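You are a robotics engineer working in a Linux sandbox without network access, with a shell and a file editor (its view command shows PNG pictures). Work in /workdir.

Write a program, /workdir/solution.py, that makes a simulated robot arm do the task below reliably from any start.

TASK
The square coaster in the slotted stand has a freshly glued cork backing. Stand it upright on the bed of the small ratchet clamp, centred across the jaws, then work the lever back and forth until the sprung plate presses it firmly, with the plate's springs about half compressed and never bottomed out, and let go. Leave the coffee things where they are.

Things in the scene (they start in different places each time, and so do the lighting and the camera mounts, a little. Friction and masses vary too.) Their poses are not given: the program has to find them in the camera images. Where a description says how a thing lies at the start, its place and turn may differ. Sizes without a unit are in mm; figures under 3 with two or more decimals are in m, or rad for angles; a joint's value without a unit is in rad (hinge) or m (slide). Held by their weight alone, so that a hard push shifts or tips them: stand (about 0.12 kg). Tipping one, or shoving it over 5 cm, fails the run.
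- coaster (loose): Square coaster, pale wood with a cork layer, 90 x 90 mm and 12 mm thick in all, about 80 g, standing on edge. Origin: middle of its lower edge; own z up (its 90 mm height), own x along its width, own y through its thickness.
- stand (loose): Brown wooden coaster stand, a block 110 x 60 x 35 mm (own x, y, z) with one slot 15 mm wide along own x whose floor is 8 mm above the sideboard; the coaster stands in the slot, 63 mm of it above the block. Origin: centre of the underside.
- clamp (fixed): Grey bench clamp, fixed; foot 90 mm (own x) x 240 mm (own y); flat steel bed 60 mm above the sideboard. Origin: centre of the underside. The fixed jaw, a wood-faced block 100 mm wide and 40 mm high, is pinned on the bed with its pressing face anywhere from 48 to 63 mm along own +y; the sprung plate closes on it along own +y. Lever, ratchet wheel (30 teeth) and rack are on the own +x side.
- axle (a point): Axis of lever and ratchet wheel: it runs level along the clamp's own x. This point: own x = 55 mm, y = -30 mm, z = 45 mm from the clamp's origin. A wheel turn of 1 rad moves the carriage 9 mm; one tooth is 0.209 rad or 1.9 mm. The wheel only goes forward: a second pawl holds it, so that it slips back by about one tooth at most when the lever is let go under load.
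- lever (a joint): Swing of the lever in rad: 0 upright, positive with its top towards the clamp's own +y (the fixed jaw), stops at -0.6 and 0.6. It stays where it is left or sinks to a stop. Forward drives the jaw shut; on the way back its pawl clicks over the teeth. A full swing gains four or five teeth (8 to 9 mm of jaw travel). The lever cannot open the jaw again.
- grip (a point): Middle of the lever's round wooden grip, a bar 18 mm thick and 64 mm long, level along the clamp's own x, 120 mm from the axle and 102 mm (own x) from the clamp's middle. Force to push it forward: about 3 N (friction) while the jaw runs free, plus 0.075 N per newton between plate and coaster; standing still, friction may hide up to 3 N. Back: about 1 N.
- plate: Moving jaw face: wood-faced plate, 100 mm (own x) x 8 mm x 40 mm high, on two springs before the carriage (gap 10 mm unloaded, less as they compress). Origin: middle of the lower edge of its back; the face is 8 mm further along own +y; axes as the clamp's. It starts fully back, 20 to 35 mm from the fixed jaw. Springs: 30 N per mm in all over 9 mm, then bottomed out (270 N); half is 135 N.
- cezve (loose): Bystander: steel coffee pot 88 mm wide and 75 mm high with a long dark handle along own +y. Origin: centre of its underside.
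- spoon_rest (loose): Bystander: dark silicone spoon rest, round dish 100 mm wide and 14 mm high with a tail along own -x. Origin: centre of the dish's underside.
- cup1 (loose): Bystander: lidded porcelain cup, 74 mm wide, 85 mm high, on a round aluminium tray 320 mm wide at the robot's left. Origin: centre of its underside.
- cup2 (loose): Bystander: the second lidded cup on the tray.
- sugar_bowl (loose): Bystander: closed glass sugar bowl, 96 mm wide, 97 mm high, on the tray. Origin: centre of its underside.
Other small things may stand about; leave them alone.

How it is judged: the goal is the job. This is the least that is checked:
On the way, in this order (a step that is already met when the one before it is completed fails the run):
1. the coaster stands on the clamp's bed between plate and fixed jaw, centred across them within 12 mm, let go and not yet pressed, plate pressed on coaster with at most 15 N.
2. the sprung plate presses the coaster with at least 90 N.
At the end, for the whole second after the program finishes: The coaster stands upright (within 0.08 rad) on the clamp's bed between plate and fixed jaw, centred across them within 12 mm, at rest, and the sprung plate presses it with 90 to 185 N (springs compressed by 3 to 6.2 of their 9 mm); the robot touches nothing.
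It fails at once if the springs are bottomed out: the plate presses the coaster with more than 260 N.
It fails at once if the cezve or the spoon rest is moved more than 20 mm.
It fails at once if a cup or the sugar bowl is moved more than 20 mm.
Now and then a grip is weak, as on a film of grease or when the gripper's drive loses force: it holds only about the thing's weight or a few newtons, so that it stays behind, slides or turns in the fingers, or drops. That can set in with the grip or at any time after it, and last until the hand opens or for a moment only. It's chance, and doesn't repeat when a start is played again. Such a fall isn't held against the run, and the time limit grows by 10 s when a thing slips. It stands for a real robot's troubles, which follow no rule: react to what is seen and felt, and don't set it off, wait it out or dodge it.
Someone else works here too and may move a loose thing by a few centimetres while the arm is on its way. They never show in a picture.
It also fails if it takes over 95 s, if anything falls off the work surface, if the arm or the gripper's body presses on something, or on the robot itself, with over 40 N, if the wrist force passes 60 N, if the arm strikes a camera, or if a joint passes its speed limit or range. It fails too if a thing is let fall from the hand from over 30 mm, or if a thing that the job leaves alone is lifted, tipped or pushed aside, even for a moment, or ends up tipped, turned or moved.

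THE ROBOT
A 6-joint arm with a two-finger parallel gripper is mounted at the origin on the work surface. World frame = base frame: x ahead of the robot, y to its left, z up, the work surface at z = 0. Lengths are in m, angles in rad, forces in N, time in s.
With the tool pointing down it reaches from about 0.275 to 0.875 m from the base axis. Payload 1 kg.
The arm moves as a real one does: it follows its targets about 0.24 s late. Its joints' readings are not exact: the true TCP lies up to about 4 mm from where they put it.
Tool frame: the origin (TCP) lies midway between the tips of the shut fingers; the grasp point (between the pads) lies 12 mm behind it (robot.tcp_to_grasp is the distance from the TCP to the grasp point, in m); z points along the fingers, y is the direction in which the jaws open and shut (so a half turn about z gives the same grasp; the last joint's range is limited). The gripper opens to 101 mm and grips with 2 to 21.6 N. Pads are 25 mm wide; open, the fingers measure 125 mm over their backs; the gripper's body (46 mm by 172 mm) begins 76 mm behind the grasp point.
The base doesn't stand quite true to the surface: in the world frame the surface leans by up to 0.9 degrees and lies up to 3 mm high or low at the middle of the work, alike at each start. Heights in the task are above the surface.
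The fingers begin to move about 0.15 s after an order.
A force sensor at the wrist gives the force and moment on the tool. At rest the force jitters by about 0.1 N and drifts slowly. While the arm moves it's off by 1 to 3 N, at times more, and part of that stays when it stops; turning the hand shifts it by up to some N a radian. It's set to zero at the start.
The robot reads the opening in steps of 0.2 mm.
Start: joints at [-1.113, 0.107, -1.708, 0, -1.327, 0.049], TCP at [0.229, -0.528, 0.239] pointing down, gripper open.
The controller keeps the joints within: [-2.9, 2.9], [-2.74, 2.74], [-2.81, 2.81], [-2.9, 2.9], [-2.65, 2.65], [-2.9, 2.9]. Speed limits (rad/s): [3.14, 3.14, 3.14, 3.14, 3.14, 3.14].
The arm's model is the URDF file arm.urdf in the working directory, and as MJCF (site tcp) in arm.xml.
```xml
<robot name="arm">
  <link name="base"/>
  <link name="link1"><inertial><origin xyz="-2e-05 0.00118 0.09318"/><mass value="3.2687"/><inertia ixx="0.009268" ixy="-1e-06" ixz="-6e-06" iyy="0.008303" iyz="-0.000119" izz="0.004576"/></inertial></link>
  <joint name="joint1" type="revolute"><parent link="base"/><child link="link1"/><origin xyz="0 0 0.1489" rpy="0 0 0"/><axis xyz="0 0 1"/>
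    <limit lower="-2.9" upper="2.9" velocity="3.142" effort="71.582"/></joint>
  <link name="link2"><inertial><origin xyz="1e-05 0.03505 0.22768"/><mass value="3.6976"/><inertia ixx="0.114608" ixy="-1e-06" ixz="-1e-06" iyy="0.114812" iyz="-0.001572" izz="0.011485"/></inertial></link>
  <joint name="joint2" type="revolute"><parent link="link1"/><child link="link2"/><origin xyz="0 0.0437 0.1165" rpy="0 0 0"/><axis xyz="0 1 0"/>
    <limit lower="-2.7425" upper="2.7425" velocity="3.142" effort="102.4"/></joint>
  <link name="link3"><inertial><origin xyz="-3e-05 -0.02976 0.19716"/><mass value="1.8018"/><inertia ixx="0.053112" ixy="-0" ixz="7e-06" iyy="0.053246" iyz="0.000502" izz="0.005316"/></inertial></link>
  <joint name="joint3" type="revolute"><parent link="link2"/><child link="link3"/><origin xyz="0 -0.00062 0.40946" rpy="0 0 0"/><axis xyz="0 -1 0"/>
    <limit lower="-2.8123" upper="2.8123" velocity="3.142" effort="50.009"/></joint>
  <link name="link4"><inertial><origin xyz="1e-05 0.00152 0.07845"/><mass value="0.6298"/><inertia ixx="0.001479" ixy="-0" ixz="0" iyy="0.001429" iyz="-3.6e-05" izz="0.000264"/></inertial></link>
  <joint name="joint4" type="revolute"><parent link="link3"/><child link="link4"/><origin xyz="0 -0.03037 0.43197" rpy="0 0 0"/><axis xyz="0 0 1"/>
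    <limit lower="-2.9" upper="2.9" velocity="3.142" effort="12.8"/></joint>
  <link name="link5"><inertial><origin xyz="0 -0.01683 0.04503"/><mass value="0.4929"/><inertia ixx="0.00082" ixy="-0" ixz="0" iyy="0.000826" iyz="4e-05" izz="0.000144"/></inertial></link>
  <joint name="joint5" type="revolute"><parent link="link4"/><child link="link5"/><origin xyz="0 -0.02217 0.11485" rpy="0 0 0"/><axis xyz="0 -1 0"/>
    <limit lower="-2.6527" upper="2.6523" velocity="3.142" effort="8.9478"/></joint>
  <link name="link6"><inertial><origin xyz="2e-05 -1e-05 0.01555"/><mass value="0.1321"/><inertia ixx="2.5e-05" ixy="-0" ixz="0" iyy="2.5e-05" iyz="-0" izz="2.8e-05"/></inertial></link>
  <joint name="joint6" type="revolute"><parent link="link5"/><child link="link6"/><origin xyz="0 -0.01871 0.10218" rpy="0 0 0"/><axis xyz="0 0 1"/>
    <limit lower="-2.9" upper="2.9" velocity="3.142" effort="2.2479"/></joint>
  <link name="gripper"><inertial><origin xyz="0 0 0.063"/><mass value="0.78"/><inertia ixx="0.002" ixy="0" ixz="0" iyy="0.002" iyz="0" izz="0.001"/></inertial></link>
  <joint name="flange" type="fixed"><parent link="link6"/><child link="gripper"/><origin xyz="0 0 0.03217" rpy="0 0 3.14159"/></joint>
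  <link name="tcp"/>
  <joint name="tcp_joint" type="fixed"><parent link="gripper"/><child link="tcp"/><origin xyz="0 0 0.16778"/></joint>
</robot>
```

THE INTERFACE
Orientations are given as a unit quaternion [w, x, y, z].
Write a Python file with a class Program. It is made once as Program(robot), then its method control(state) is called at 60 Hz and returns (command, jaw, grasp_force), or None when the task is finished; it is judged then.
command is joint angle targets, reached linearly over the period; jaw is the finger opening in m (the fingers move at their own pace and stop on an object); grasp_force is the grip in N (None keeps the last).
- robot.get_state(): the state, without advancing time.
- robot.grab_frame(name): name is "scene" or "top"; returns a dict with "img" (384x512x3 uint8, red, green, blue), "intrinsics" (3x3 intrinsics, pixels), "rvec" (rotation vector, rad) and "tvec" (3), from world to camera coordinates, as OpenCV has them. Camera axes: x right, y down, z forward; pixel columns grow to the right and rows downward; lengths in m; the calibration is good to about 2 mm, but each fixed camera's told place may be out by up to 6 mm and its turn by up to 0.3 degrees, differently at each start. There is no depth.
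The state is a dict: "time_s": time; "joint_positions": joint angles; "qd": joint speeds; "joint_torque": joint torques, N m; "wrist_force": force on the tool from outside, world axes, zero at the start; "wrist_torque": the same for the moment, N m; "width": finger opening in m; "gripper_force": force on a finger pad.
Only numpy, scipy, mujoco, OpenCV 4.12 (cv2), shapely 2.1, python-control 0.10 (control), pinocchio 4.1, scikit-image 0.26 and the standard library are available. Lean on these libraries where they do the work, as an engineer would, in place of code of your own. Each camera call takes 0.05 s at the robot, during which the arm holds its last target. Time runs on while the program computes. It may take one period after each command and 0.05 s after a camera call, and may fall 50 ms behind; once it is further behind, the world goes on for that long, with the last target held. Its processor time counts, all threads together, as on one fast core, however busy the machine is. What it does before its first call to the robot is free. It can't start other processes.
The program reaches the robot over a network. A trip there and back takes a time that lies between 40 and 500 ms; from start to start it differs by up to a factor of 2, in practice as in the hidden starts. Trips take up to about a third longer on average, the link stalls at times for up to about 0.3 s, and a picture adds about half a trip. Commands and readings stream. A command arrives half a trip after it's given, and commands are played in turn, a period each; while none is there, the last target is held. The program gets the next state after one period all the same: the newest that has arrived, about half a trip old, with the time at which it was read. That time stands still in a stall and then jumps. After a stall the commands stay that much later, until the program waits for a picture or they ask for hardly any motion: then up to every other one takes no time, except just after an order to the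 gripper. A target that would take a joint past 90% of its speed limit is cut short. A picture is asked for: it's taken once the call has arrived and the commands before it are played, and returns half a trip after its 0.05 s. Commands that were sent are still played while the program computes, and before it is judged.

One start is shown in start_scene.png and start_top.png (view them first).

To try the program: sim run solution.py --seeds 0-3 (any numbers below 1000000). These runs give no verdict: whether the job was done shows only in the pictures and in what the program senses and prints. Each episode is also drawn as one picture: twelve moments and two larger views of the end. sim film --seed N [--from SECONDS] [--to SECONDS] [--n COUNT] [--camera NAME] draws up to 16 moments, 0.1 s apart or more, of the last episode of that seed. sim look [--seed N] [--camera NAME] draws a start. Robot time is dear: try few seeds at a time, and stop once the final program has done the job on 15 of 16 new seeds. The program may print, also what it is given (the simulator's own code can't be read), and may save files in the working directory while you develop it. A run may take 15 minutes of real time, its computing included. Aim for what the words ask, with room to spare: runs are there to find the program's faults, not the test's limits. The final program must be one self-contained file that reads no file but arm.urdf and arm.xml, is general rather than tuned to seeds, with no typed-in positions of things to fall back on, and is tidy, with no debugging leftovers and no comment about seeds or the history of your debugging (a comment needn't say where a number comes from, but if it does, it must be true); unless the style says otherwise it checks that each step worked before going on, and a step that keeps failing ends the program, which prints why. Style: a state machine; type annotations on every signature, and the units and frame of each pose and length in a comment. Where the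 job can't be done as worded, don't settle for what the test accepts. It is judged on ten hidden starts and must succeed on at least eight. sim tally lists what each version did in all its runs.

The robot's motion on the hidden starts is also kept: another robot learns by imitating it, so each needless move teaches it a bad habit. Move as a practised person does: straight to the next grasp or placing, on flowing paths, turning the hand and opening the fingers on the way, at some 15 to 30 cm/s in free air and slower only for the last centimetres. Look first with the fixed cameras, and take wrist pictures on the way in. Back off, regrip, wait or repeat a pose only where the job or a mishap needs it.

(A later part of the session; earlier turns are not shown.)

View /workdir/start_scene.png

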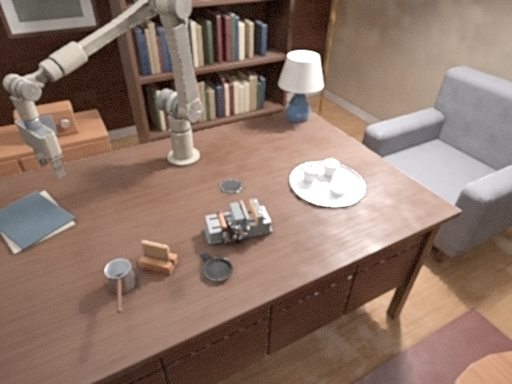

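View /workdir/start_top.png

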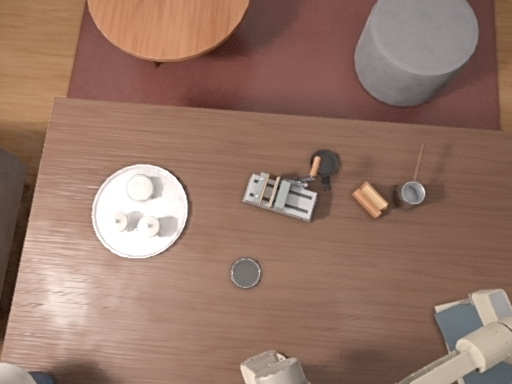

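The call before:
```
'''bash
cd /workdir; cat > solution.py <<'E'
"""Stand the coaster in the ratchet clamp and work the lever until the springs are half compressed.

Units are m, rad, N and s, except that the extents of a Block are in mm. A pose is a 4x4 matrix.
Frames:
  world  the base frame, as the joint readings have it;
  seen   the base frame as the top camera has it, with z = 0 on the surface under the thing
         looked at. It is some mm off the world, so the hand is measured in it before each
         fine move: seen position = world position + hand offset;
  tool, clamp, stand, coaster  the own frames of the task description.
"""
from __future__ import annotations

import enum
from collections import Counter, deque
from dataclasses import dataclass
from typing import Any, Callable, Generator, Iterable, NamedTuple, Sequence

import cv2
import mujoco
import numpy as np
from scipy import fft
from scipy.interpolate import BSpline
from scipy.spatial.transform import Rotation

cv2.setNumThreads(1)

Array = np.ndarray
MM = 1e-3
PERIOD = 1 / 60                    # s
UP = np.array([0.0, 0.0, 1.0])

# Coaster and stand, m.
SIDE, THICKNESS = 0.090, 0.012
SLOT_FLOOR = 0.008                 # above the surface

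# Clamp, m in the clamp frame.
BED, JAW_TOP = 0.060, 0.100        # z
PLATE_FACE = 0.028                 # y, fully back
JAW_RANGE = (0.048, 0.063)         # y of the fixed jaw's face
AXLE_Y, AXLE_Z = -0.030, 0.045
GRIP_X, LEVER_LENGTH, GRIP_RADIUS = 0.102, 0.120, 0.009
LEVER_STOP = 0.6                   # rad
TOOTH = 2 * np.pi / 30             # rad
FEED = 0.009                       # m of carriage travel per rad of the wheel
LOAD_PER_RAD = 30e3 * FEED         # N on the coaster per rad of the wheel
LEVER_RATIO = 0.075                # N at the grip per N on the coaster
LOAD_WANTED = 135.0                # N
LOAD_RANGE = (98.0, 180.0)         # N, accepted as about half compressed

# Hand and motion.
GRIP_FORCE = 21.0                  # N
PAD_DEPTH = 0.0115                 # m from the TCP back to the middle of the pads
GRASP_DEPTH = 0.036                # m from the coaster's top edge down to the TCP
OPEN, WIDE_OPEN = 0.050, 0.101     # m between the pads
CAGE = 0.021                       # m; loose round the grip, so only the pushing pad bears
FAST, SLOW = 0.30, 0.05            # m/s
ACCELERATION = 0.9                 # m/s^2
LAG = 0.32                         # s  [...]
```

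        # Label 0 is the background and label 1 is whatever is ignored.
        self.faces = painting_order(blocks, view)
        ignored = np.array([blocks[block].ignored for block, _ in self.faces], bool)
        self.face_labels = np.where(ignored, 1, 1 + np.cumsum(~ignored)).tolist()
        self.label_count = 2 + int((~ignored).sum())
        rows, columns = (np.arange(n * SUBPIXELS) // SUBPIXELS for n in (self.height, self.width))
        self.pixel_of = (rows[:, None] * self.width + columns).ravel()

    def draw(self, blocks: Sequence[Block]) -> Array:
        """The label of every subpixel."""
        pixels = (self.view.project(vertices(blocks)) - self.corner + 0.5) * SUBPIXELS - 0.5
        polygons = np.ascontiguousarray(np.round(pixels * 16).astype(np.int32)[:, FACES])
        labels = np.zeros((self.height * SUBPIXELS, self.width * SUBPIXELS), np.uint8)
        for face, label in zip(self.faces, self.face_labels):
            cv2.fillConvexPoly(labels, polygons[face], label, cv2.LINE_8, 4)
        return labels.ravel()

    def cover(self, blocks: Sequence[Block]) -> Array:
        """The share of every pixel that each label takes."""
        shape = (self.height, self.width, self.label_count)
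        counts = np.bincount(self.pixel_of * shape[2] + self.draw(blocks), minlength=np.prod(shape))
        return counts.reshape(shape).astype(np.float32) / SUBPIXELS**2

    def best_shift(self, blocks: Sequence[Block], reach: int) -> Array:
        """The shift (px), up to `reach`, at which the model explains most of the picture."""
        cover = cv2.GaussianBlur(self.cover(blocks), (7, 7), 1.0)
        used = (cv2.erode(cover[..., 0], np.ones((5, 5))) < 0.5) & (cover[..., 1] < 0.1)
        basis = cover[used]
        gram = basis.T @ basis + 0.02 * np.eye(self.label_count)
        basis = np.linalg.solve(np.linalg.cholesky(gram), basis.T).astype(np.float32)
        shifts = np.mgrid[-reach:reach + 1, -reach:reach + 1].reshape(2, -1).T
        pixels = np.argwhere(used)[:, None, ::-1] + self.corner + shifts
        colours = self.view.ycc.reshape(-1, 3).take(
            pixels @ [1, self.view.rgb.shape[1]], 0, mode="clip") / NOISE
        explained = basis @ (colours - colours.mean(0)).reshape(len(pixels), -1)
        return shifts[(explained**2).sum(0).reshape(-1, 3).sum(1).argmax()]

    def compare(self, blocks: Sequence[Block],
                variations: Iterable[tuple[list[Block], list[Block]]]) -> tuple[Array, Array]:
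        """Residuals (in units of noise) and the drawing's change for each varied pair of models."""
        sharp = self.cover(blocks)
        covers = [cv2.GaussianBlur(sharp, (7, 7), sigma) for sigma in BLUR]
        used = (covers[1][..., 0] < 0.97) & (covers[0][..., 1] < 0.1)
        free = (covers[1][..., :1] > 0.93).astype(np.float32)
        known = np.dstack([(self.image - self.earlier) * free, free])
        spread = cv2.GaussianBlur(known, (0, 0), 1.5) + 1e-3 * cv2.blur(known, (21, 21))
        background = self.earlier + spread[..., :3] / (spread[..., 3:] + 1e-9)

        colours, behind = self.image[used], background[used]
        mean = self.image.mean((0, 1))
        palette = np.zeros((self.label_count, 3))
        residuals, solvers = np.zeros(colours.shape), []
        for channel, cover in enumerate((covers[0], covers[1], covers[1])):
            shares = cover[used].astype(float)
            basis = shares[:, 1:]
            solver = np.linalg.solve(basis.T @ basis + 0.02 * np.eye(basis.shape[1]), basis.T)
            wanted = (colours[:, channel] - mean[channel]
                      - shares[:, 0] * (behind[:, channel] - mean[channel]))
            palette[1:, channel] = solver @ wanted
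            residuals[:, channel] = wanted - basis @ palette[1:, channel]
            solvers.append((basis, solver))
        palette[1:] += mean

        slopes = []
        for plus, minus in variations:
            ahead, back = self.draw(plus), self.draw(minus)
            changed = np.flatnonzero((ahead != back) & (ahead != 1) & (back != 1))
            ahead, back, pixel = ahead[changed], back[changed], self.pixel_of[changed]
            uncovered = (ahead == 0).astype(int) - (back == 0)
            change = (palette[ahead] - palette[back]
                      + background.reshape(-1, 3)[pixel] * uncovered[:, None])
            slopes.append([cv2.GaussianBlur(
                np.bincount(pixel, change[:, channel], used.size).reshape(used.shape)
                .astype(np.float32), (7, 7), BLUR[min(channel, 1)])[used] for channel in range(3)])
        slopes = np.array(slopes, float).T / (2 * SUBPIXELS**2)
        for channel, (basis, solver) in enumerate(solvers):
            slopes[:, channel] -= basis @ (solver @ slopes[:, channel])
        return residuals / NOISE, slopes / NOISE[:, None]


Model = Callable[[Array, View], list[Block]]


def fit(views: Sequence[View], model: Model, start: Array, steps: Sequence[float],
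        spreads: Sequence[float], rounds: int = 8) -> Array:
    """Robust Gauss-Newton fit of a model's parameters to pictures.

    `steps` move the model by about a third of a pixel; `spreads` say how far off `start` may be.
    """
    steps, values = np.array(steps), np.array(start, float)
    stiffness = (steps / spreads) ** 2
    patches = [Patch(view, model(values, view)) for view in views]
    for _ in range(rounds):
        normal, pull = np.diag(stiffness), stiffness * (start - values) / steps
        for patch in patches:
            view = patch.view
            residuals, slopes = patch.compare(
                model(values, view),
                ((model(values + step, view), model(values - step, view))
                 for step in np.diag(steps)))
            weights = 0.1 / (1 + (residuals**2).sum(1) / 4)
            weighted = (slopes * weights[:, None, None]).reshape(-1, len(steps))
            normal += weighted.T @ slopes.reshape(-1, len(steps))
            pull += weighted.T @ residuals.ravel()
        change = np.clip(1.4 * np.linalg.solve(normal, pull), -3, 3)
        values += change * steps
        if abs(change).max() < 0.15:
            break
    return values


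def moved(blocks: Iterable[Block], offset: Array) -> list[Block]:
    """The blocks moved by an offset (m, seen frame)."""
    shift = pose(offset)
    return [Block(shift @ block.frame, *block[1:]) for block in blocks]


def hiding(blocks: Iterable[Block]) -> list[Block]:
    return [block._replace(ignored=True) for block in blocks]


def grip_centre(angle: float | Array) -> Array:
    """Middle of the lever's grip (m, clamp frame) at a swing (rad)."""
    return np.stack([np.full_like(angle, GRIP_X, float), AXLE_Y + LEVER_LENGTH * np.sin(angle),
                     AXLE_Z + LEVER_LENGTH * np.cos(angle)], -1)


@dataclass
class Clamp:
    frame: Array                   # pose, seen frame
    jaw: float                     # m, clamp y of the fixed jaw's face
    lever: float                   # rad
    skew: Array                    # m, the scene camera's skew here

    @property
    def seat(self) -> Array:
        """Pose (seen frame) of the coaster on the bed, in the middle of the gap."""
        return self.frame @ pose((0, (PLATE_FACE + self.jaw) / 2, BED))

    def blocks(self, view: View) -> list[Block]:
        own, jaw = self.frame, self.jaw / MM
        lever = own @ pose((0, AXLE_Y, AXLE_Z), (-self.lever, 0, 0))
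        eye = np.linalg.solve(own, np.r_[view.eye, 1])[:3] - grip_centre(self.lever)
        grip = own @ pose(grip_centre(self.lever), (-np.arctan2(eye[1], eye[2]), 0, 0))
        return [Block(own, (-45, 45), (-120, 120), (0, 7)),                       # foot
                Block(own, (-45, 45), (-110, 110), (7, 60)),                      # body
                *(Block(own, (-45, 45), shade, (60, 60.05))                       # shaded bed
                  for shade in ((-55, -5), (-5, 24), (24, jaw + 10))),
                *(Block(own, slot, (-98, 98), (60.05, 60.1)) for slot in ((-28, -20), (20, 28))),
                Block(own, (-44.5, 44.5), (-19.5, 9.5), (60.1, 100)),             # carriage
                Block(own, (-50, 50), (20, 28), (60.1, 101)),                     # plate
                Block(own, (-50, 50), (jaw, jaw + 5), (60.1, 100)),               # jaw's wood
                Block(own, (-50, 50), (jaw + 5, jaw + 26), (60.1, 100)),          # fixed jaw
                Block(own, (50, 60), (-68, 22), (8, 82), ignored=True),           # ratchet
                Block(lever, (62, 68), (-9, 9), (-10, 128), ignored=True),
                Block(grip, (-32, 32), (-8.5, 8.5), (-2, 2))]


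def coaster_block(frame: Array) -> Block:
    """The coaster at a pose (seen frame)."""
    return Block(frame, (-45, 45), (-6, 6), (0, 90))


@dataclass
class Stand:
    frame: Array                   # pose, seen frame
    along: float                   # m, stand x of the coaster in the slot
    lean: float                    # rad, of the coaster about stand x
    skew: Array                    # m, the scene camera's skew here

    @property
    def coaster(self) -> Array:
        """Pose of the coaster in the slot, seen frame."""
        return self.frame @ pose((self.along, 0, SLOT_FLOOR), (self.lean, 0, 0))

    def blocks(self) -> list[Block]:
        return [Block(self.frame, (-55, 55), (-7.5, 7.5), (0, 8)),
                Block(self.frame, (-55, 55), (-30, -7.5), (0, 35)),
                Block(self.frame, (-55, 55), (7.5, 30), (0, 35)), coaster_block(self.coaster)]


def arm_blocks(view: View, offset: Array, opening: float) -> list[Block]:
    """The gripper's housing and what may hide it, for a hand offset and finger opening (m)."""
    forearm, wrist, tool = (pose(offset) @ link for link in view.links)
    pad = opening / 2 / MM
    return [Block(tool, (-23, 23), (-86, 86), (-166, -97), bevel=6),
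            Block(tool, (-18, 18), (-81, 81), (-166.1, -166), bevel=4),
            *hiding([Block(tool, (-26, 26), (-26, 26), (-290, -166.1), bevel=15),
                     Block(tool, (-15, 15), (-pad - 22, pad + 22), (-97, -75)),
                     Block(tool, (-12.5, 12.5), (pad, pad + 10), (-75, 0)),
                     Block(tool, (-12.5, 12.5), (-pad - 10, -pad), (-75, 0)),
                     Block(forearm, (-28, 28), (-55, -5), (0, 350), bevel=10),
                     Block(forearm, (-38, 38), (-68, 8), (350, 465), bevel=22),
                     Block(wrist, (-36, 36), (-75, 62), (75, 150))])]


def find_lever(top: View, clamp: Array) -> tuple[float, float]:
    """How well a wooden bar shows (0 to 1) and its swing (rad), for a clamp pose (seen frame)."""
    angles = np.linspace(-LEVER_STOP, LEVER_STOP, 81)
    along = np.linspace(-0.02, 0.02, 9)[:, None, None] * [1, 0, 0]
    wood = woodness(to_lab(top.rgb))
    middle, *sides = (top.sample(wood, point(clamp, grip_centre(angles) + along + [0, y, 0])).mean(0)
                      for y in (0, -0.018, 0.018))
    scores = np.convolve(middle - np.mean(sides, 0), np.hanning(11) / np.hanning(11).sum(), "same")
    return float(scores.max()), float(angles[scores.argmax()])


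def measure_clamp(top: View, scene: View, place: Array) -> Clamp:
    """The clamp, from its rough place (x, y in m and yaw in rad up to a half turn, seen frame)."""
    (_, lever), yaw = max((find_lever(top, on_surface((*place[:2], yaw))), yaw)
                          for yaw in (place[2], place[2] + np.pi))

    def clamp_of(values: Array) -> Clamp:
        skew = np.r_[values[5:], np.zeros(8 - len(values))]
        return Clamp(on_surface(values), values[3], values[4], skew)

    def model(values: Array, view: View) -> list[Block]:
        clamp = clamp_of(values)
        return moved(clamp.blocks(view), clamp.skew) if view is scene else clamp.blocks(view)

    def aligning_move(values: Array, view: View, reach: int) -> Array:
        blocks = model(values, view)
        return view.level_move(np.r_[values[:2], BED],
                               Patch(view, blocks).best_shift(blocks, reach))[:2]

    steps, spreads = [MM, MM, 0.012, MM, 0.01], [0.02, 0.02, 0.2, 0.01, 0.2]
    values = np.r_[place[:2], yaw, np.mean(JAW_RANGE), lever]
    values[:2] += aligning_move(values, top, 3)
    values = fit([top], model, values, steps, spreads)
    values = np.r_[values, aligning_move(values, scene, 5)]
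    clamp = clamp_of(fit([top, scene], model, values, steps + [MM, MM], spreads + [0.02, 0.02], 5))
    clamp.jaw = float(np.clip(clamp.jaw, *JAW_RANGE))
    return clamp


def measure_stand(top: View, scene: View, place: Array) -> Stand:
    """The stand with the coaster, from its rough place (x, y in m and yaw in rad, seen frame)."""
    def stand_of(values: Array) -> Stand:
        skew = np.r_[values[5:], np.zeros(8 - len(values))]
        return Stand(on_surface(values), values[3], values[4], skew)

    def model(values: Array, view: View) -> list[Block]:
        stand = stand_of(values)
        return moved(stand.blocks(), stand.skew) if view is scene else stand.blocks()

    steps, spreads = [MM, MM, 0.025, MM, 0.015], [0.02, 0.02, 0.3, 0.005, 0.02]
    values = fit([top], model, np.r_[place, 0, 0], steps, spreads, 10)
    blocks = model(values, scene)
    skew = scene.level_move(np.r_[values[:2], 0.04], Patch(scene, blocks).best_shift(blocks, 5))
    return stand_of(fit([top, scene], model, np.r_[values, skew[:2]],
                        steps + [MM, MM], spreads + [0.02, 0.02]))


def stand_move(stand: Stand, before: View, now: View) -> tuple[float, Array]:
    """Likeness (up to 1) and move (m, seen frame) of the stand between two scene pictures."""
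    reach = 26                     # px
    pixels = now.project(vertices(stand.blocks())).reshape(-1, 2)
    (left, upper), (right, lower) = pixels.min(0).astype(int) - 2, pixels.max(0).astype(int) + 4

    def yellowness(view: View, margin: int) -> Array:
        size = (right - left + 2 * margin, lower - upper + 2 * margin)
        lab = to_lab(cv2.getRectSubPix(view.rgb, size,
                                       ((left + right - 1) / 2, (upper + lower - 1) / 2)))
        return lab[..., 2] - 0.5 * lab[..., 1]

    likeness = cv2.matchTemplate(yellowness(now, reach), yellowness(before, 0), cv2.TM_CCOEFF_NORMED)
    _, best, _, where = cv2.minMaxLoc(likeness)
    return best, now.level_move(point(stand.frame, (0, 0, 0.04)), np.array(where) - reach)


def measure_hand(views: Sequence[View], guess: Array, opening: float) -> Array:
    """The hand offset (m, seen minus world) from the top and the scene picture."""
    def model(offset: Array, view: View) -> list[Block]:
        return arm_blocks(view, offset, opening)

    scene = views[1]
    blocks = model(guess, scene)
    shift = Patch(scene, blocks).best_shift(blocks, 3)
    start = guess + scene.level_move(blocks[0].frame[:3, 3] + 0.13 * UP, shift)
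    return fit(views, model, start, [MM] * 3, [0.008, 0.008, 0.005])


def slipped(held: Array, slip: Array) -> Array:
    """Coaster pose (tool frame) after a slip along tool x and z (m) and round the pads (rad)."""
    return (pose((slip[0], 0, slip[1] - PAD_DEPTH), (0, slip[2], 0))
            @ pose((0, 0, PAD_DEPTH)) @ held)


def new_wood(view: View) -> Array:
    """0 to 1 for each pixel: pale wood that the earlier picture did not have there."""
    now, before = (to_lab(cv2.GaussianBlur(v.rgb, (3, 3), 0.7)) for v in (view, view.earlier))
    yellow_now, yellow_before = (lab[..., 2] - lab[..., 1] for lab in (now, before))
    return np.clip((yellow_now - yellow_before - 2) / 5, 0, 1)


def measure_slip(views: Sequence[View], offset: Array, opening: float, held: Array,
                 around: Callable[[View], list[Block]]) -> Array:
    """How the coaster has slipped (see `slipped`) from its expected pose (tool frame)."""
    others = {view: hiding(arm_blocks(view, offset, opening) + around(view)) for view in views}

    def model(slip: Array, view: View) -> list[Block]:
        return [coaster_block(pose(offset) @ view.links[-1] @ slipped(held, slip)), *others[view]]

    return fit(views, model, np.zeros(3), [MM, MM, 0.02], [0.004, 0.015, 0.15])


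# ---------------------------------------------------------------------------------------------
# Motion

class Arm:
    """Kinematics; all poses are of the TCP or a link in the world frame."""
    LIMITS = np.array([2.9, 2.74, 2.81, 2.9, 2.65, 2.9]) - 0.05     # rad

    def __init__(self) -> None:
        self.model = mujoco.MjModel.from_xml_path("arm.xml")
        self.data = mujoco.MjData(self.model)

    def links(self, joints: Array) -> list[Array]:
        """Poses of the forearm, the wrist link after it and the tool."""
        self.data.qpos[:] = joints
        mujoco.mj_kinematics(self.model, self.data)
        result = []
        for part in (self.data.body("link3"), self.data.body("link4"), self.data.site("tcp")):
            result.append(np.eye(4))
            result[-1][:3] = np.c_[part.xmat.reshape(3, 3), part.xpos]
        return result

    def tool(self, joints: Array) -> Array:
        return self.links(joints)[-1]

    def solve(self, goal: Array, joints: Array) -> Array:
        """Joint angles (rad) for a tool pose close to that of `joints`."""
        jacobian = np.zeros((6, 6))
        for _ in range(3):
            tool = self.tool(joints)
            mujoco.mj_comPos(self.model, self.data)
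            mujoco.mj_jacSite(self.model, self.data, jacobian[:3], jacobian[3:], 0)
            error = np.r_[goal[:3, 3] - tool[:3, 3], turn_between(tool, goal)]
            joints = joints + np.linalg.solve(jacobian.T @ jacobian + 1e-5 * np.eye(6),
                                              jacobian.T @ error)
        return np.clip(joints, -self.LIMITS, self.LIMITS)


def flowing_path(start: Array, via: Sequence[Array], goal: Array, speed: float = FAST,
                 turning: tuple[float, float] = (0.0, 0.85),
                 slow_for: float = 0.0) -> Generator[Array, None, None]:
    """Tool poses (world), one a period, on a curve that rounds the points `via` (m, world).

    The hand turns during the share `turning` of the way and is SLOW for the last `slow_for` m.
    """
    points = np.array([start[:3, 3], *via, goal[:3, 3]])
    degree = min(2, len(points) - 1)
    knots = np.r_[[0] * degree, np.linspace(0, 1, len(points) - degree + 1), [1] * degree]
    curve = BSpline(knots, points, degree)(np.linspace(0, 1, 200))
    lengths = np.linalg.norm(np.diff(curve, axis=0), axis=1) + 1e-9
    way = np.r_[0, np.cumsum(lengths)]
    share = np.clip((way / way[-1] - turning[0]) / (turning[1] - turning[0]), 0, 1)
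    share = share * share * (3 - 2 * share)
    turn = turn_between(start, goal)
    efforts = np.maximum(lengths, 0.2 * np.linalg.norm(turn) * np.diff(share))     # m
    bends = np.linalg.norm(np.diff(np.diff(curve, axis=0) / lengths[:, None], axis=0), axis=1)
    limits = np.r_[0, np.minimum(speed, np.sqrt(ACCELERATION * lengths[1:] / (bends + 1e-9))), 0]
    limits = np.where(way[-1] - way < slow_for, np.minimum(limits, SLOW), limits)
    spent = np.r_[0, np.cumsum(efforts)]
    speeds = np.sqrt((limits**2 + 2 * ACCELERATION * abs(spent[:, None] - spent)).min(1))
    times = np.r_[0, np.cumsum(2 * efforts / (speeds[1:] + speeds[:-1]))]
    for time in np.arange(PERIOD, times[-1] + PERIOD, PERIOD):
        result = pose(rotvec=np.interp(time, times, share) * turn) @ start
        result[:3, 3] = [np.interp(time, times, axis) for axis in curve.T]
        yield result


# ---------------------------------------------------------------------------------------------
# Ratchet

class Ratchet:
    """Works out from the push on the lever where the plate meets the coaster and the pawl clicks.

    The push is friction, a ripple from the holding pawl and, after contact, the springs' ramp.
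    Angles are in rad: wheel = lever + TOOTH * the teeth that the lever has gone back over.
    """
    SLIP_BACK = 0.028              # rad from a click back to where the pawl holds the wheel
    PRIOR = np.array([4.0, -1.5, 0, 0, 0, 0, 0, 0])                 # friction, its slope, ripple
    PRIOR_WEIGHT = np.array([0.3, 2.0, 1, 1, 1, 1, 1, 1])

    def __init__(self, expected_contact: float) -> None:
        self.candidates = expected_contact + np.arange(-0.6, 1.0, 0.008)
        self.contact = self.earliest_contact = float(self.candidates[0])    # wheel angles
        self.click = 0.0                                                    # wheel angle
        self.teeth = 0
        self.samples: list[tuple[float, float, float]] = []     # lever, wheel, push (N)
        self.stroke: list[tuple[float, float]] = []             # lever, push (N)

    @staticmethod
    def ripple_terms(angles: Array) -> Array:
        phases = np.outer(angles, [1, 2, 3]) * 2 * np.pi / TOOTH
        return np.c_[np.cos(phases), np.sin(phases)]

    def add(self, lever: float, push: float) -> None:
        """Take in the push (N) at a lever angle while the wheel is being driven."""
        self.stroke.append((lever, push))
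        levers, pushes = np.array([(a, f) for a, _, f in self.samples] + self.stroke).T
        terms = np.c_[np.ones_like(levers), levers, self.ripple_terms(levers)]
        solver = np.linalg.solve(terms.T @ terms + np.diag(self.PRIOR_WEIGHT**2), terms.T)
        fits = []
        # The count of teeth may be one out; a clearly better fit corrects it.
        for teeth in (self.teeth, self.teeth - 1, self.teeth + 1):
            wheels = np.array([wheel for _, wheel, _ in self.samples]
                              + [angle + teeth * TOOTH for angle, _ in self.stroke])
            ramps = LEVER_RATIO * LOAD_PER_RAD * np.maximum(wheels[:, None] - self.candidates, 0)
            rest = (pushes - terms @ self.PRIOR)[:, None] - ramps
            weights = solver @ rest
            costs = (rest**2).sum(0) - (weights * (terms.T @ rest)).sum(0)
            fits.append((costs.min() + 15 * (teeth != self.teeth), teeth, costs, weights))
        _, self.teeth, costs, weights = min(fits, key=lambda entry: entry[0])
        self.contact = float(self.candidates[costs.argmin()])
        self.earliest_contact = float(self.candidates[np.argmax(costs < costs.min() + 1.0)])
        angles = np.linspace(0, TOOTH, 43)
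        ripple = self.ripple_terms(angles) @ weights[2:, costs.argmin()]
        self.click = float(angles[np.diff(ripple).argmin()] + angles[1] / 2)

    def load(self, lever: float) -> float:
        """Force on the coaster (N) with the wheel driven to a lever angle of this stroke."""
        return LOAD_PER_RAD * max(lever + self.teeth * TOOTH - self.contact, 0.0)

    def last_click(self) -> float:
        """Lever angle, in this stroke, of the click after which the load is nearest the wanted."""
        ideal = self.earliest_contact + LOAD_WANTED / LOAD_PER_RAD + self.SLIP_BACK
        return self.click + TOOTH * (round((ideal - self.click) / TOOTH) - self.teeth)

    def swung_back(self, front: float, back: float) -> None:
        """Start a new stroke after the lever has gone back from one angle to another."""
        self.samples += [(angle, angle + self.teeth * TOOTH, push) for angle, push in self.stroke]
        self.stroke = []
        if self.load(front) > 50:
            front -= (front - self.click) % TOOTH + self.SLIP_BACK
        self.teeth += int((front - back - self.SLIP_BACK) // TOOTH)


# ---------------------------------------------------------------------------------------------
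# The state machine

class State(enum.Enum):
    SURVEY = enum.auto()
    APPROACH = enum.auto()
    GRASP = enum.auto()
    CARRY = enum.auto()
    INSERT = enum.auto()
    RELEASE = enum.auto()
    TAKE_LEVER = enum.auto()
    PUSH = enum.auto()
    PULL = enum.auto()
    EASE_OFF = enum.auto()
    LEAVE = enum.auto()
    FIND_COASTER = enum.auto()
    DONE = enum.auto()


class GiveUp(Exception):
    """The job cannot be done; the message says why."""


Step = Generator[None, None, State]        # yields once a period and returns the next state
Motion = Generator[None, None, bool]       # returns whether it ran to its end

SWING = 0.52                       # rad either side of upright, clear of the stops
SWING_SPEED, CREEP_SPEED = 1.4, 0.25       # rad/s
SWING_ACCELERATION = 7.0           # rad/s^2
PAST_CLICK = 0.075                 # rad
UNREAD_FLEX = 0.004                # rad per N of push that the joint readings do not show
ARM_YIELD = 0.015                  # rad per N of load at the grip that the hand stays behind


class Program:
    def __init__(self, robot: Any) -> None:
        self.robot = robot
        self.arm = Arm()
        self.clamp_finder = RectangleFinder(0.095, 0.230)
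        self.stand_finder = RectangleFinder(0.110, 0.064)
        self.tries: Counter[str] = Counter()
        self.first_views: dict[str, View] = {}
        self.clamp: Clamp
        self.stand: Stand
        self.stand_view: View                      # scene picture that shows `stand` as it is
        self.ratchet: Ratchet
        self.offset = np.zeros(3)                  # m, hand offset: seen minus world
        self.coaster = np.eye(4)                   # pose to grasp it at, seen frame
        self.held = np.eye(4)                      # pose of the coaster, tool frame
        self.lever_hand = np.eye(4)                # tool orientation at the lever, clamp frame
        self.swing = 0.0                           # rad, commanded to the hand at the lever
        self.force_zero = np.zeros(3)              # N, world

        self.reading = robot.get_state()
        self.forces = deque([self.reading["wrist_force"]], maxlen=4)
        self.stale = 0                             # periods without a new reading
        self.joints = np.array(self.reading["joint_positions"])    # rad, commanded
        self.target = self.arm.tool(self.joints)   # commanded tool pose, world
        self.jaw = WIDE_OPEN                       # m, commanded
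        self.state = State.SURVEY
        self.machine = self.run()

    def control(self, state: dict[str, Any]) -> tuple[Array, float, float] | None:
        self.stale = self.stale + 1 if state["time_s"] <= self.reading["time_s"] else 0
        if not self.stale:
            self.reading = state
            self.forces.append(state["wrist_force"])
        try:
            next(self.machine)
        except StopIteration:
            return None
        return self.joints, self.jaw, GRIP_FORCE

    def run(self) -> Generator[None, None, None]:
        steps: dict[State, Callable[[], Step]] = {
            State.SURVEY: self.survey, State.APPROACH: self.approach, State.GRASP: self.grasp,
            State.CARRY: self.carry, State.INSERT: self.insert, State.RELEASE: self.release,
            State.TAKE_LEVER: self.take_lever, State.PUSH: self.push, State.PULL: self.pull,
            State.EASE_OFF: self.ease_off, State.LEAVE: self.leave,
            State.FIND_COASTER: self.find_coaster}
        try:
            while self.state is not State.DONE:
                self.state = yield from steps[self.state]()
        except GiveUp as reason:
            print(f"Gave up in {self.state.name}: {reason}")

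    def setback(self, what: str, limit: int = ATTEMPTS) -> None:
        """Note a failed step, and give up when it keeps failing."""
        self.tries[what] += 1
        if self.tries[what] >= limit:
            raise GiveUp(f"{what}, {limit} times")
        print(f"{self.reading['time_s']:.1f} s: {what}")

    # -- senses

    @property
    def tool(self) -> Array:
        """Measured tool pose, world."""
        return self.arm.tool(self.reading["joint_positions"])

    @property
    def force(self) -> Array:
        """Force on the tool since it was last zeroed, N in the world frame."""
        return np.mean(self.forces, 0) - self.force_zero

    def zero_force(self) -> None:
        self.force_zero = np.mean(self.forces, 0)

    def holding(self) -> bool:
        """Whether the finger opening is that of the coaster, as it was gripped."""
        size = abs(self.held[1, :2]) @ (SIDE, THICKNESS)
        return abs(self.reading["width"] - size) < 0.004

    def look(self, skew: Array) -> list[View]:
        """The top and the scene picture, the latter with its skew (m) at the place of interest."""
        views = []
        for name in ("top", "scene"):
            view = View(self.robot.grab_frame(name), self.first_views.get(name))
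            self.reading = self.robot.get_state()
            age = 0.05             # s between the exposure and the reading that comes with it
            view.links = self.arm.links(self.reading["joint_positions"] - age * self.reading["qd"])
            views.append(view)
        views[1].skew = skew
        self.forces.extend([self.reading["wrist_force"]] * self.forces.maxlen)
        return views

    def in_world(self, seen: Array) -> Array:
        """World pose of a pose in the seen frame."""
        return pose(-self.offset) @ seen

    # -- motion

    def command(self, target: Array) -> None:
        """Send the tool to a pose (world) in the coming period."""
        self.target = target
        self.joints = self.arm.solve(target, self.joints)

    def follow(self, path: Iterable[Array], stop: Callable[[], bool] = lambda: False,
               feeling: bool = False) -> Motion:
        """Follow tool poses (world). A move that feels its way waits while the link stalls."""
        for target in path:
            while feeling and self.stale > 2:
                yield
            if stop():
                return False
            self.command(target)
            yield
        return True

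    def wait(self, seconds: float, until: Callable[[], bool] = lambda: False) -> Motion:
        """Hold still for a time on the robot's clock."""
        end = self.reading["time_s"] + seconds
        while self.reading["time_s"] < end:
            if until():
                return False
            yield
        return True

    def arrived(self, tolerance: float = 0.003) -> bool:
        """Whether the tool is within a distance (m) of its target."""
        return np.linalg.norm(self.tool[:3, 3] - self.target[:3, 3]) < tolerance

    def nearer(self, *options: Array) -> Array:
        """Of equivalent tool poses (world), the one that needs the least turn."""
        return min(options, key=lambda option: np.linalg.norm(turn_between(self.target, option)))

    def rise(self, height: float) -> Motion:
        """Move the tool straight up by a height (m) from where it is."""
        goal = self.target.copy()
        goal[2, 3] = self.tool[2, 3] + height
        return self.follow(flowing_path(self.target, [], goal))

    # -- states

    def survey(self) -> Step:
        """Find the clamp, and the coaster in its stand, with the arm still out of the way."""
        while True:
            top, scene = self.look(np.zeros(3))
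            plan = top.plan(0.04)
            clamp_contrast, clamp_place = self.clamp_finder.find(greyness(plan))
            stand_contrast, stand_place = self.stand_finder.find(woodness(plan))
            if min(clamp_contrast, stand_contrast) > 0.4:
                break
            self.setback("the clamp or the stand is not to be seen")
            yield
        self.first_views = {"top": top, "scene": scene}
        self.clamp = measure_clamp(top, scene, clamp_place)
        self.stand, self.stand_view = measure_stand(top, scene, stand_place), scene
        return State.APPROACH

    def pinch_pose(self, height: float = 0.0) -> Array:
        """Tool pose (world) to pinch the standing coaster's faces, or a height (m) above that."""
        pinch = self.in_world(self.coaster) @ pose((0, 0, SIDE - GRASP_DEPTH + height)) @ POINT_DOWN
        return self.nearer(pinch, pinch @ HALF_TURN)

    def aim_at_stand(self) -> None:
        pads = point(self.stand.coaster, (0, 0, SIDE - GRASP_DEPTH + PAD_DEPTH))
        self.coaster = self.stand.frame.copy()
        self.coaster[:3, 3] = *pads[:2], SLOT_FLOOR

    def approach(self) -> Step:
        """Go above the stand; on arrival measure the hand and see if anything has been moved."""
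        self.aim_at_stand()
        self.jaw = OPEN
        above = self.pinch_pose(GRASP_DEPTH + 0.028)
        drop = np.clip(0.6 * (self.target[2, 3] - above[2, 3]), 0.01, 0.06)
        yield from self.follow(flowing_path(self.target, [above[:3, 3] + drop * UP], above))
        views = self.look(self.stand.skew)
        self.offset = measure_hand(views, self.offset, self.reading["width"])

        likeness, move = stand_move(self.stand, self.stand_view, views[1])
        if likeness < 0.5:
            self.setback("the stand is no longer where it was")
            return State.FIND_COASTER
        if np.linalg.norm(move) > 0.002 or likeness < 0.9:
            self.refit_stand(views, move)
        contrast, lever = find_lever(views[0], self.clamp.frame)
        if contrast > 0.4 and abs(lever - self.clamp.lever) > 0.06:
            self.clamp.lever = lever
        return State.GRASP

    def refit_stand(self, views: Sequence[View], move: Array) -> None:
        """Measure the stand again after it has been moved by about `move` (m, seen frame)."""
        old = self.stand
        arms = {view: hiding(arm_blocks(view, self.offset, self.reading["width"])) for view in views}

        def stand_of(place: Array) -> Stand:
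            return Stand(on_surface(place), old.along, old.lean, old.skew)

        start = np.r_[old.frame[:2, 3] + move[:2], np.arctan2(old.frame[1, 0], old.frame[0, 0])]
        self.stand = stand_of(fit(views, lambda place, view: stand_of(place).blocks() + arms[view],
                                  start, [MM, MM, 0.025], [0.01, 0.01, 0.3], 12))
        self.stand_view = views[1]
        self.aim_at_stand()

    def grasp(self) -> Step:
        """Come down over the standing coaster and pinch it."""
        goal = self.pinch_pose()
        via = [self.pinch_pose(GRASP_DEPTH + height)[:3, 3] for height in (0.02, 0.0)]
        self.zero_force()
        path = flowing_path(self.target, via, goal, 0.15, (0.0, 0.4))
        if not (yield from self.follow(path, lambda: self.force[2] > 7, feeling=True)):
            self.setback("a finger landed on something")
            yield from self.rise(0.04)
            return State.FIND_COASTER
        self.held = np.linalg.inv(goal) @ self.in_world(self.coaster)
        self.jaw = 0.0
        if (yield from self.wait(1.2, lambda: self.holding() and self.reading["gripper_force"] > 0.5)):
            self.setback("the fingers did not close on the coaster")
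            self.jaw = OPEN
            yield from self.wait(0.3)
            yield from self.rise(GRASP_DEPTH + 0.03)
            return State.FIND_COASTER
        return State.CARRY

    def seat_pose(self, height: float = 0.0, across: float = 0.0) -> Array:
        """Tool pose (world) that has the coaster above its seat and across the gap from it (m)."""
        seat = self.in_world(self.clamp.seat) @ pose((0, across, height))
        to_tool = np.linalg.inv(self.held)
        return self.nearer(seat @ to_tool, seat @ HALF_TURN @ to_tool)

    def carry(self) -> Step:
        """Lift the coaster out and bring it above the gap, passing inside the lever."""
        start, goal = self.target[:3, 3], self.seat_pose(CARRY_HEIGHT - BED)
        clamp = self.in_world(self.clamp.frame)
        level = np.r_[start[:2], goal[2, 3] + 0.01]
        via = [start + (level - start) * share for share in (0.15, 0.45, 1.0)]
        origin, end = (point(np.linalg.inv(clamp), p) for p in (level, goal[:3, 3]))
        gate = np.array([-0.03, grip_centre(self.clamp.lever)[1] - 0.06, origin[2]])
        if origin[1] < gate[1] and np.interp(gate[1], *np.c_[origin, end][[1, 0]]) > gate[0]:
            via.append(point(clamp, gate))
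        path = flowing_path(self.target, via, goal, turning=(0.2, 0.8))
        if not (yield from self.follow(path, lambda: not self.holding())):
            self.setback("the coaster slipped out of the fingers")
            return State.FIND_COASTER
        return State.INSERT

    def measure_held(self) -> None:
        """Measure the hand against the clamp, and the coaster in the hand."""
        views = self.look(self.clamp.skew)
        opening = self.reading["width"]
        self.offset = measure_hand(views, self.offset, opening)
        slip = measure_slip(views, self.offset, opening, self.held,
                            lambda view: self.clamp.blocks(view)[-2:])
        slip[2] *= abs(slip[2]) > 0.04
        self.held = slipped(self.held, slip)

    def insert(self) -> Step:
        """Lower the coaster between the jaws until the bed is felt."""
        yield from self.wait(0.5, lambda: self.arrived(0.012))
        self.measure_held()
        if not self.holding():
            self.setback("the coaster slipped out of the fingers")
            return State.FIND_COASTER
        across = (0, 0.003, -0.003, 0.006, -0.006)[self.tries["the coaster missed the gap"]]
        seat = self.seat_pose(0.0, across)
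        via = [seat[:3, 3] + (JAW_TOP - BED + height) * UP for height in (0.025, 0.008)]
        self.zero_force()

        def felt() -> bool:
            return self.force[2] > 3.0 or not self.holding()

        path = flowing_path(self.target, via, pose(-0.002 * UP) @ seat, 0.12, (0.0, 0.35), 0.05)
        if (yield from self.follow(path, felt, feeling=True)):
            path = flowing_path(self.target, [], pose(-0.011 * UP) @ seat, 0.015)
            if (yield from self.follow(path, felt, feeling=True)):
                yield from self.wait(LAG, felt)
        if not self.holding():
            self.setback("the coaster slipped out of the fingers")
            yield from self.rise(0.03)
            return State.FIND_COASTER
        height = self.tool[2, 3] - seat[2, 3]
        if height > 0.007:
            self.setback("the coaster missed the gap")
            yield from self.rise(0.025)
            return State.INSERT
        return State.RELEASE

    def release(self) -> Step:
        """Take the pressure off the bed and open the fingers."""
        opening = self.reading["width"]
        self.jaw = min(opening + OPEN - THICKNESS, WIDE_OPEN)
        yield from self.rise(0.0)
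        if (yield from self.wait(1.0, lambda: self.reading["width"] > opening + 0.003)):
            raise GiveUp("the fingers do not open")
        return State.TAKE_LEVER

    def lever_pose(self, angle: float, height: float = 0.0) -> Array:
        """Tool pose (world) round the grip at a swing (rad), or a height (m) above that."""
        rolled = GRIP_RADIUS * angle       # m that the grip rolls down the pushing pad
        tcp = grip_centre(angle) + (height + rolled - PAD_DEPTH - 0.002) * UP
        return self.in_world(self.clamp.frame) @ pose(tcp) @ self.lever_hand

    def take_lever(self) -> Step:
        """Rise clear of the coaster, come down over the grip and close the fingers round it."""
        clamp = self.in_world(self.clamp.frame)
        self.lever_hand = np.linalg.inv(clamp) @ self.nearer(clamp @ POINT_DOWN,
                                                             clamp @ POINT_DOWN @ HALF_TURN)
        self.swing = self.clamp.lever
        goal = self.lever_pose(self.swing)
        start, end = self.target[:3, 3], goal[:3, 3]
        level = clamp[2, 3] + AXLE_Z + LEVER_LENGTH + GRIP_RADIUS + 0.018
        via = [np.r_[start[:2], level - 0.035], np.r_[start[:2], level],
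               np.r_[end[:2], level], end + 0.025 * UP]
        self.jaw = OPEN
        yield from self.follow(flowing_path(self.target, via, goal, 0.25))
        self.jaw = CAGE
        yield from self.wait(1.0, lambda: self.reading["width"] < CAGE + 0.004)
        self.zero_force()
        travel = self.clamp.jaw - PLATE_FACE - THICKNESS
        self.ratchet = Ratchet(self.swing + TOOTH / 2 + travel / FEED)
        return State.PUSH if self.swing < 0.2 else State.PULL

    def feel_lever(self, direction: int = 1) -> tuple[float, float]:
        """The lever's swing (rad) and the push along its arc (N), with the pad that drives it."""
        clamp = self.in_world(self.clamp.frame)
        pads = point(np.linalg.inv(clamp) @ self.tool, (0, 0, -PAD_DEPTH))
        grip = pads[1] - direction * (self.reading["width"] / 2 - GRIP_RADIUS)
        angle = float(np.arcsin(np.clip((grip - AXLE_Y) / LEVER_LENGTH, -1, 1)))
        # The reading is the mean of both pads, and the other one is clear of the grip.
        normal = 2 * self.reading["gripper_force"]
        push = normal * np.cos(angle) + self.force[2] * (np.sin(angle) - GRIP_RADIUS / LEVER_LENGTH)
        if np.linalg.norm(self.force) > 35:
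            raise GiveUp("the lever is jammed")
        return angle - direction * UNREAD_FLEX * normal, float(push)

    def push(self) -> Step:
        """One forward stroke: to the end of the swing, or just past the tooth that is wanted."""
        ratchet, rate = self.ratchet, 0.0
        driving_from = self.swing + TOOTH + 0.03
        sent = deque([self.swing], maxlen=round(LAG / PERIOD))
        while True:
            if self.stale > 2:
                yield
                continue
            angle, push = self.feel_lever()
            if not self.stale and driving_from < angle < SWING + 0.02:
                ratchet.add(angle, push)
            click = ratchet.last_click()
            if click < SWING + 0.03:
                goal = min(click + PAST_CLICK, LEVER_STOP - 0.04)
                if angle + 0.75 * (self.swing - sent[0]) > goal and angle > click + 0.02:
                    return State.EASE_OFF
                wanted = max((goal - angle - 0.1) / (1.8 * LAG), CREEP_SPEED)
                if angle + 0.75 * (self.swing - sent[0]) > goal:
                    wanted = 0.0
            else:
                end = SWING + 0.025 + ARM_YIELD * LEVER_RATIO * ratchet.load(SWING)
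                if self.swing >= end:
                    return State.PULL
                wanted = min(max((click - angle) / (1.5 * LAG), CREEP_SPEED),
                             np.sqrt(2 * SWING_ACCELERATION * (end - self.swing)))
            rate = min(wanted, SWING_SPEED, rate + SWING_ACCELERATION * PERIOD)
            self.swing += rate * PERIOD
            sent.append(self.swing)
            self.command(self.yielding_pose(self.swing, ratchet.load))
            yield

    def yielding_pose(self, swing: float, load: Callable[[float], float]) -> Array:
        """Tool pose (world) for a commanded swing (rad), of which the arm's yield takes a part."""
        lead = 0.0                 # rad
        for _ in range(4):
            lead = ARM_YIELD * LEVER_RATIO * load(swing - lead)
        ahead = self.clamp.frame[:3, 1] * lead * LEVER_LENGTH
        return pose(ahead) @ self.lever_pose(swing - lead)

    def swing_back(self, end: float, speed: float,
                   watch: Callable[[], None] = lambda: None) -> Generator[None, None, None]:
        """Move the hand back along the lever's arc to a swing (rad) at a speed (rad/s)."""
        rate = 0.0
        while self.swing > end:
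            rate = min(speed, rate + SWING_ACCELERATION * PERIOD,
                       np.sqrt(2 * SWING_ACCELERATION * (self.swing - end)))
            self.swing -= rate * PERIOD
            self.command(self.yielding_pose(self.swing, self.ratchet.load))
            watch()
            yield

    def pull(self) -> Step:
        """Swing the lever back over the teeth."""
        angles = [self.feel_lever()[0]]
        yield from self.swing_back(-SWING, SWING_SPEED, lambda: angles.append(self.feel_lever()[0]))
        self.ratchet.swung_back(max(angles), -SWING + 0.025)
        return State.PUSH

    def ease_off(self) -> Step:
        """Let the holding pawl take the load, and check from where it does how large that is."""
        felt = []
        click = self.ratchet.last_click()

        def note() -> bool:
            felt.append(self.feel_lever())
            return felt[-1][1] < 1.5

        yield from self.wait(0.1)
        yield from self.swing_back(click - 0.09, 0.9, note)
        yield from self.wait(LAG + 0.1, note)
        while felt[-1][1] >= 1.5 and self.swing > -SWING:
            yield from self.swing_back(self.swing - 0.1, 0.9, note)
            yield from self.wait(LAG, note)
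        rest = next((angle for angle, push in felt if push < 1.5), felt[-1][0])
        load = self.ratchet.load(rest)
        print(f"The plate presses with about {load:.0f} N.")
        if load < LOAD_RANGE[0]:
            self.setback("the pawl did not catch the tooth")
            return State.PUSH
        return State.LEAVE

    def leave(self) -> Step:
        """Open the fingers and rise clear of the lever."""
        self.jaw = OPEN
        yield from self.wait(0.1)
        yield from self.rise(0.07)
        yield from self.wait(1.0, lambda: self.arrived(0.02))
        return State.DONE

    def find_coaster(self) -> Step:
        yield
        raise GiveUp("the coaster is lost")
E
cat > dev/wrap.py <<'E'
import sys,os,pickle,time,traceback
import numpy as np
sys.path.insert(0,'/workdir');sys.dont_write_bytecode=True
import solution as S
np.set_printoptions(precision=1,suppress=True,linewidth=200)
class Rec:
    def __init__(s,r,o): s.r=r;s.o=o;s.tcp_to_grasp=r.tcp_to_grasp
    def get_state(s): return s.r.get_state()
    def grab_frame(s,n):
        f=s.r.grab_frame(n);s.o.pics.append((s.o.state.name,n,f,s.r.get_state()));return f
class Program(S.Program):
    def __init__(s,robot):
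        s.log=[];s.pics=[];s.notes=[];s.last=None;s.line=[];super().__init__(Rec(robot,s))
    def hook(s,st): pass
    def control(s,st):
        t=time.process_time()
        try: s.hook(st);out=super().control(st)
        except Exception: traceback.print_exc(file=sys.stdout);out=None
        r=getattr(s,'ratchet',None)
        s.log.append(dict(tag=s.state.name,st=st,T=s.target,M=s.arm.tool(st['joint_positions']),q=s.joints,jaw=s.jaw,off=s.offset.copy(),held=s.held,swing=s.swing,cpu=time.process_time()-t,
            r=r and (r.contact,r.earliest_contact,r.click,r.teeth,r.last_click(),r.candidates[0]+.6),fz=s.force_zero))
        if s.state!=s.last: s.line.append(f"{s.state.name}@{st['time_s']:.1f}");s.last=s.state
        if out is None or len(s.log)%300==0:
            if not hasattr(s,'id'):
                s.id=100
                while os.path.exists(f'/workdir/dev/data/r{s.id}.pkl'): s.id+=1
            if out is None or True:
                c=getattr(s,'clamp',None);d=getattr(s,'stand',None)
                pickle.dump(dict(log=s.log if out is None else s.log[-1:],pics=s.pics if out is None else [],clamp=c and vars(c),stand=d and vars(d)),open(f'/workdir/dev/data/r{s.id}.pkl','wb'))
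        if out is None: print('id',s.id,' '.join(s.line))
        return out
E
sed -i 's/np.ones((6, 6)), anchor=(-1, -1))/np.ones((5, 5)))/' solution.py
cat > dev/t5.py <<'E'
import os,sys;os.environ['OPENBLAS_NUM_THREADS']='1';sys.path.insert(0,'.');sys.dont_write_bytecode=True
from common import load
from solution import *
import time,pickle
np.set_printoptions(precision=1,suppress=True,linewidth=200)
R=pickle.load(open('dev/fit.pkl','rb'));FC=RectangleFinder(.095,.23);FS=RectangleFinder(.11,.064)
pl=lambda T:np.r_[T[:2,3],np.arctan2(T[1,0],T[0,0])]*1e3
for i in range(20):
  F=load(i);o=[]
  for k in (0,2):
    t=time.time();top,sc=View(F[k]),View(F[k+1]);plan=top.plan(.04)
    s,c=FC.find(greyness(plan));s2,st=FS.find(woodness(plan));t1=time.time()-t
    C=measure_clamp(top,sc,c);t2=time.time()-t;D=measure_stand(top,sc,st)
    o.append(np.r_[pl(C.frame),C.jaw*1e3,C.lever*1e3,C.skew[:2]*1e3,pl(D.frame),D.along*1e3,D.lean*1e3,D.skew[:2]*1e3])
  print(i,f'{s:.2f} {s2:.2f} {find_lever(top,C.frame)[0]:.2f} {t1:.2f} {t2:.2f} {time.time()-t:.2f}',o[0],'yaw0',round(st[2]*1e3),'\n       ',o[1]-o[0])
E
python dev/t5.py
```

```text
0 0.75 0.68 0.79 0.06 0.50 0.72 [ 456.3  159.5 -337.6   60.3  263.3  -14.9    5.6  453.5 -219.4 -192.7    0.9  -27.7  -14.6    2.6] yaw0 -157 
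        [-0.  -0.   0.2  0.1  1.2  0.   0.1 -0.   0.  -0.6  0.5 -0.5 -0.6  0.1]
1 0.76 0.70 0.47 0.06 0.48 0.63 [ 576.3  188.7  313.5   54.3  -80.2    9.6  -11.7  540.6 -184.1   96.3   -4.1  -12.5    9.4  -12.9] yaw0 105 
        [ 0.   0.  -0.1 -0.1 -0.   0.  -0.1 -0.1 -0.  -0.4  0.3  0.2 -0.2  0.1]
2 0.76 0.83 0.88 0.07 0.34 0.54 [ 484.4  167.8 -282.1   58.  -432.8   -4.4    2.1  489.9 -283.   -92.4   -2.1  -26.9   -4.9    5.1] yaw0 -105 
        [ 0.  -0.  -0.4 -0.   0.5  0.  -0.   0.1 -0.   0.4 -0.1  0.4  0.   0.1]
3 0.77 0.78 0.53 0.07 0.48 0.63 [ 450.6   56.2   61.2   53.7 -313.2    5.2   -0.1  595.5 -360.7  303.8    3.3  -42.3    2.     5.2] yaw0 262 
        [ 0.  -0.  -0.3  0.   0.5  0.   0.  -0.4 -0.2 -1.4  0.1 -7.1  0.4 -0.3]
4 0.69 0.78 0.55 0.08 0.50 0.75 [ 622.2   62.7 -293.2   50.4 -307.4   -2.4    4.   474.6 -327.8  494.4    7.2  -55.6   -0.4   -2.1] yaw0 471 
        [ 0.   0.  -0.3 -0.1 -1.2 -0.1  0.  -0.3 -0.   1.1  0.1  1.7 -0.1 -0. ]
5 0.77 0.76 0.53 0.05 0.38 0.48 [ 408.5  225.5 -154.3   53.2 -420.     3.1   -5.5  529.8 -278.8  260.3    6.4  -18.7    0.6   -4. ] yaw0 262 
        [ 0.  -0.  -0.2 -0.1  0.4  0.1  0.1  0.7  0.  -3.4 -0.8 -2.   1.7  0. ]
6 0.72 0.81 0.83 0.07 0.47 0.71 [ 571.8   58.5  -82.9   56.6 -103.     2.7   -0.7  559.2 -340.6  192.2    4.   -40.7    4.2    1.4] yaw0 209 
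        [ 0.  -0.  -0.2  0.1  0.7 -0.1  0.1 -0.1  0.1  0.3  0.2  1.4 -0.1 -0.1]
7 0.70 0.73 0.55 0.06 0.55 0.75 [ 601.4   96.3 -187.5   58.6  372.8   -3.1    5.8  395.1 -262.9 -137.4   -4.1  -15.6   -2.6   -0.7] yaw0 -105 
        [-0.   0.   0.1 -0.  -0.8 -0.   0.1  0.2 -0.  -0.5 -0.3 -0.3 -0.5 -0. ]
8 0.77 0.72 0.63 0.06 0.36 0.56 [ 480.9   83.1  200.5   53.3 -108.1   14.4   -2.7  487.7 -223.9 -370.3    1.8  -25.2   11.5    0.3] yaw0 -314 
        [-0.   0.   0.3 -0.1 -0.8 -0.1 -0.1 -0.   0.  -0.7  0.1  0.6  0.  -0. ]
9 0.75 0.79 0.85 0.06 0.46 0.70 [ 559.9   94.2  194.4   62.6  442.3   -9.9    1.6  582.1 -336.8   64.     7.4  -22.5   -9.     2.7] yaw0 0 
        [-0.  -0.   0.3 -0.1 -0.3 -0.1 -0.   0.1 -0.1 -0.2 -0.4 -0.4  0.   0. ]
10 0.73 0.81 0.76 0.07 0.53 0.76 [ 567.9  -30.8 -248.2   49.9  368.4    4.7    5.2  533.2 -254.6  152.1    4.7  -20.5    6.6    4.5] yaw0 157 
        [ 0.   0.   0.2 -0.  -0.2  0.1 -0.1  0.1 -0.1  3.2 -0.2 -2.4 -0.2 -0.2]
11 0.76 0.69 0.75 0.06 0.46 0.60 [ 389.1  208.7 -328.3   60.  -313.4    7.4   -6.1  540.2 -297.8 -630.1   -6.3  -30.5    2.    -5.8] yaw0 -628 
        [-0.  -0.   0.8 -0.  -1.3 -0.   0.1 -0.3  0.3 -0.1  0.5 -1.9 -0.1 -0.3]
12 0.64 0.66 0.51 0.06 0.46 0.63 [ 501.6  235.6 -228.2   51.1 -344.6   14.6  -10.1  484.  -202.8 -118.8   -1.9  -15.2   12.1   -4.1] yaw0 -105 
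        [-0.   0.  -0.  -0.2 -1.2 -0.2  0.1  1.1  4.7  4.9 -1.4  6.   0.2 -4.7]
13 0.71 0.70 0.48 0.06 0.33 0.49 [ 547.1  232.  -166.4   61.7 -472.1   -1.    -4.3  520.2 -172.   247.     4.8  -14.9   -1.8   -3.5] yaw0 262 
        [ 0.   0.  -0.2  0.  -0.5 -0.   0.1  1.   0.1  0.8 -1.5 -6.8  0.1 -0.1]
14 0.76 0.67 0.39 0.07 0.33 0.50 [ 569.4  201.7  257.5   55.   262.3    0.3   -3.5  488.2 -251.4  385.7   -1.   -13.8   -0.1   -3.6] yaw0 419 
        [-0.1 -0.   0.6 -0.  -2.9 -0.2  0.1 -0.  -0.1  4.3  0.4 -3.1 -1.  -0.3]
15 0.66 0.78 0.47 0.06 0.37 0.56 [ 497.4  239.5 -316.3   48.  -118.1    6.5   -2.9  509.4 -341.   462.4   -8.5  -14.1    1.3   -3.4] yaw0 471 
        [-0.   0.   0.2  0.  -0.4  0.1 -0.1  0.  -0.   0.9  0.4 -0.2 -0.6 -0.2]
16 0.76 0.72 0.72 0.06 0.46 0.70 [ 545.6   43.1 -107.2   48.   383.5   10.4    8.   481.4 -184.8  536.8    7.2  -11.4   11.7    8. ] yaw0 524 
        [ 0.   0.  -0.1  0.  -0.3 -0.   0.   0.1  0.1  0.2 -0.1  2.3 -0.2  0.1]
17 0.75 0.73 0.61 0.06 0.51 0.81 [ 549.7   76.   -89.6   52.7  135.2   12.4   -8.8  434.4 -322.6  193.2    4.5  -38.8   14.5  -10.8] yaw0 209 
        [-0.   0.   0.1 -0.  -1.  -0.   0.   0.1  0.1  2.2 -0.   3.8  0.2  0.4]
18 0.77 0.79 0.68 0.07 0.57 0.78 [ 558.2   77.6 -294.6   53.9   99.2   10.    -0.6  541.9 -305.5   94.8    7.2  -28.6    6.8   -0.1] yaw0 105 
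        [-0.  -0.   0.1 -0.   0.7  0.1 -0.   0.1 -0.   0.6  0.   1.1 -0.6 -0. ]
19 0.68 0.80 0.74 0.06 0.48 0.61 [ 396.9  217.  -299.5   59.3  112.    -5.1   -5.1  454.9 -250.3 -311.3    1.6  -24.8   -9.1  -11. ] yaw0 -262 
        [-0.   0.  -0.1  0.   0.4 -0.   0.1  0.3  0.  -0.1 -0.7  0.5 -0.4  0. ]
```

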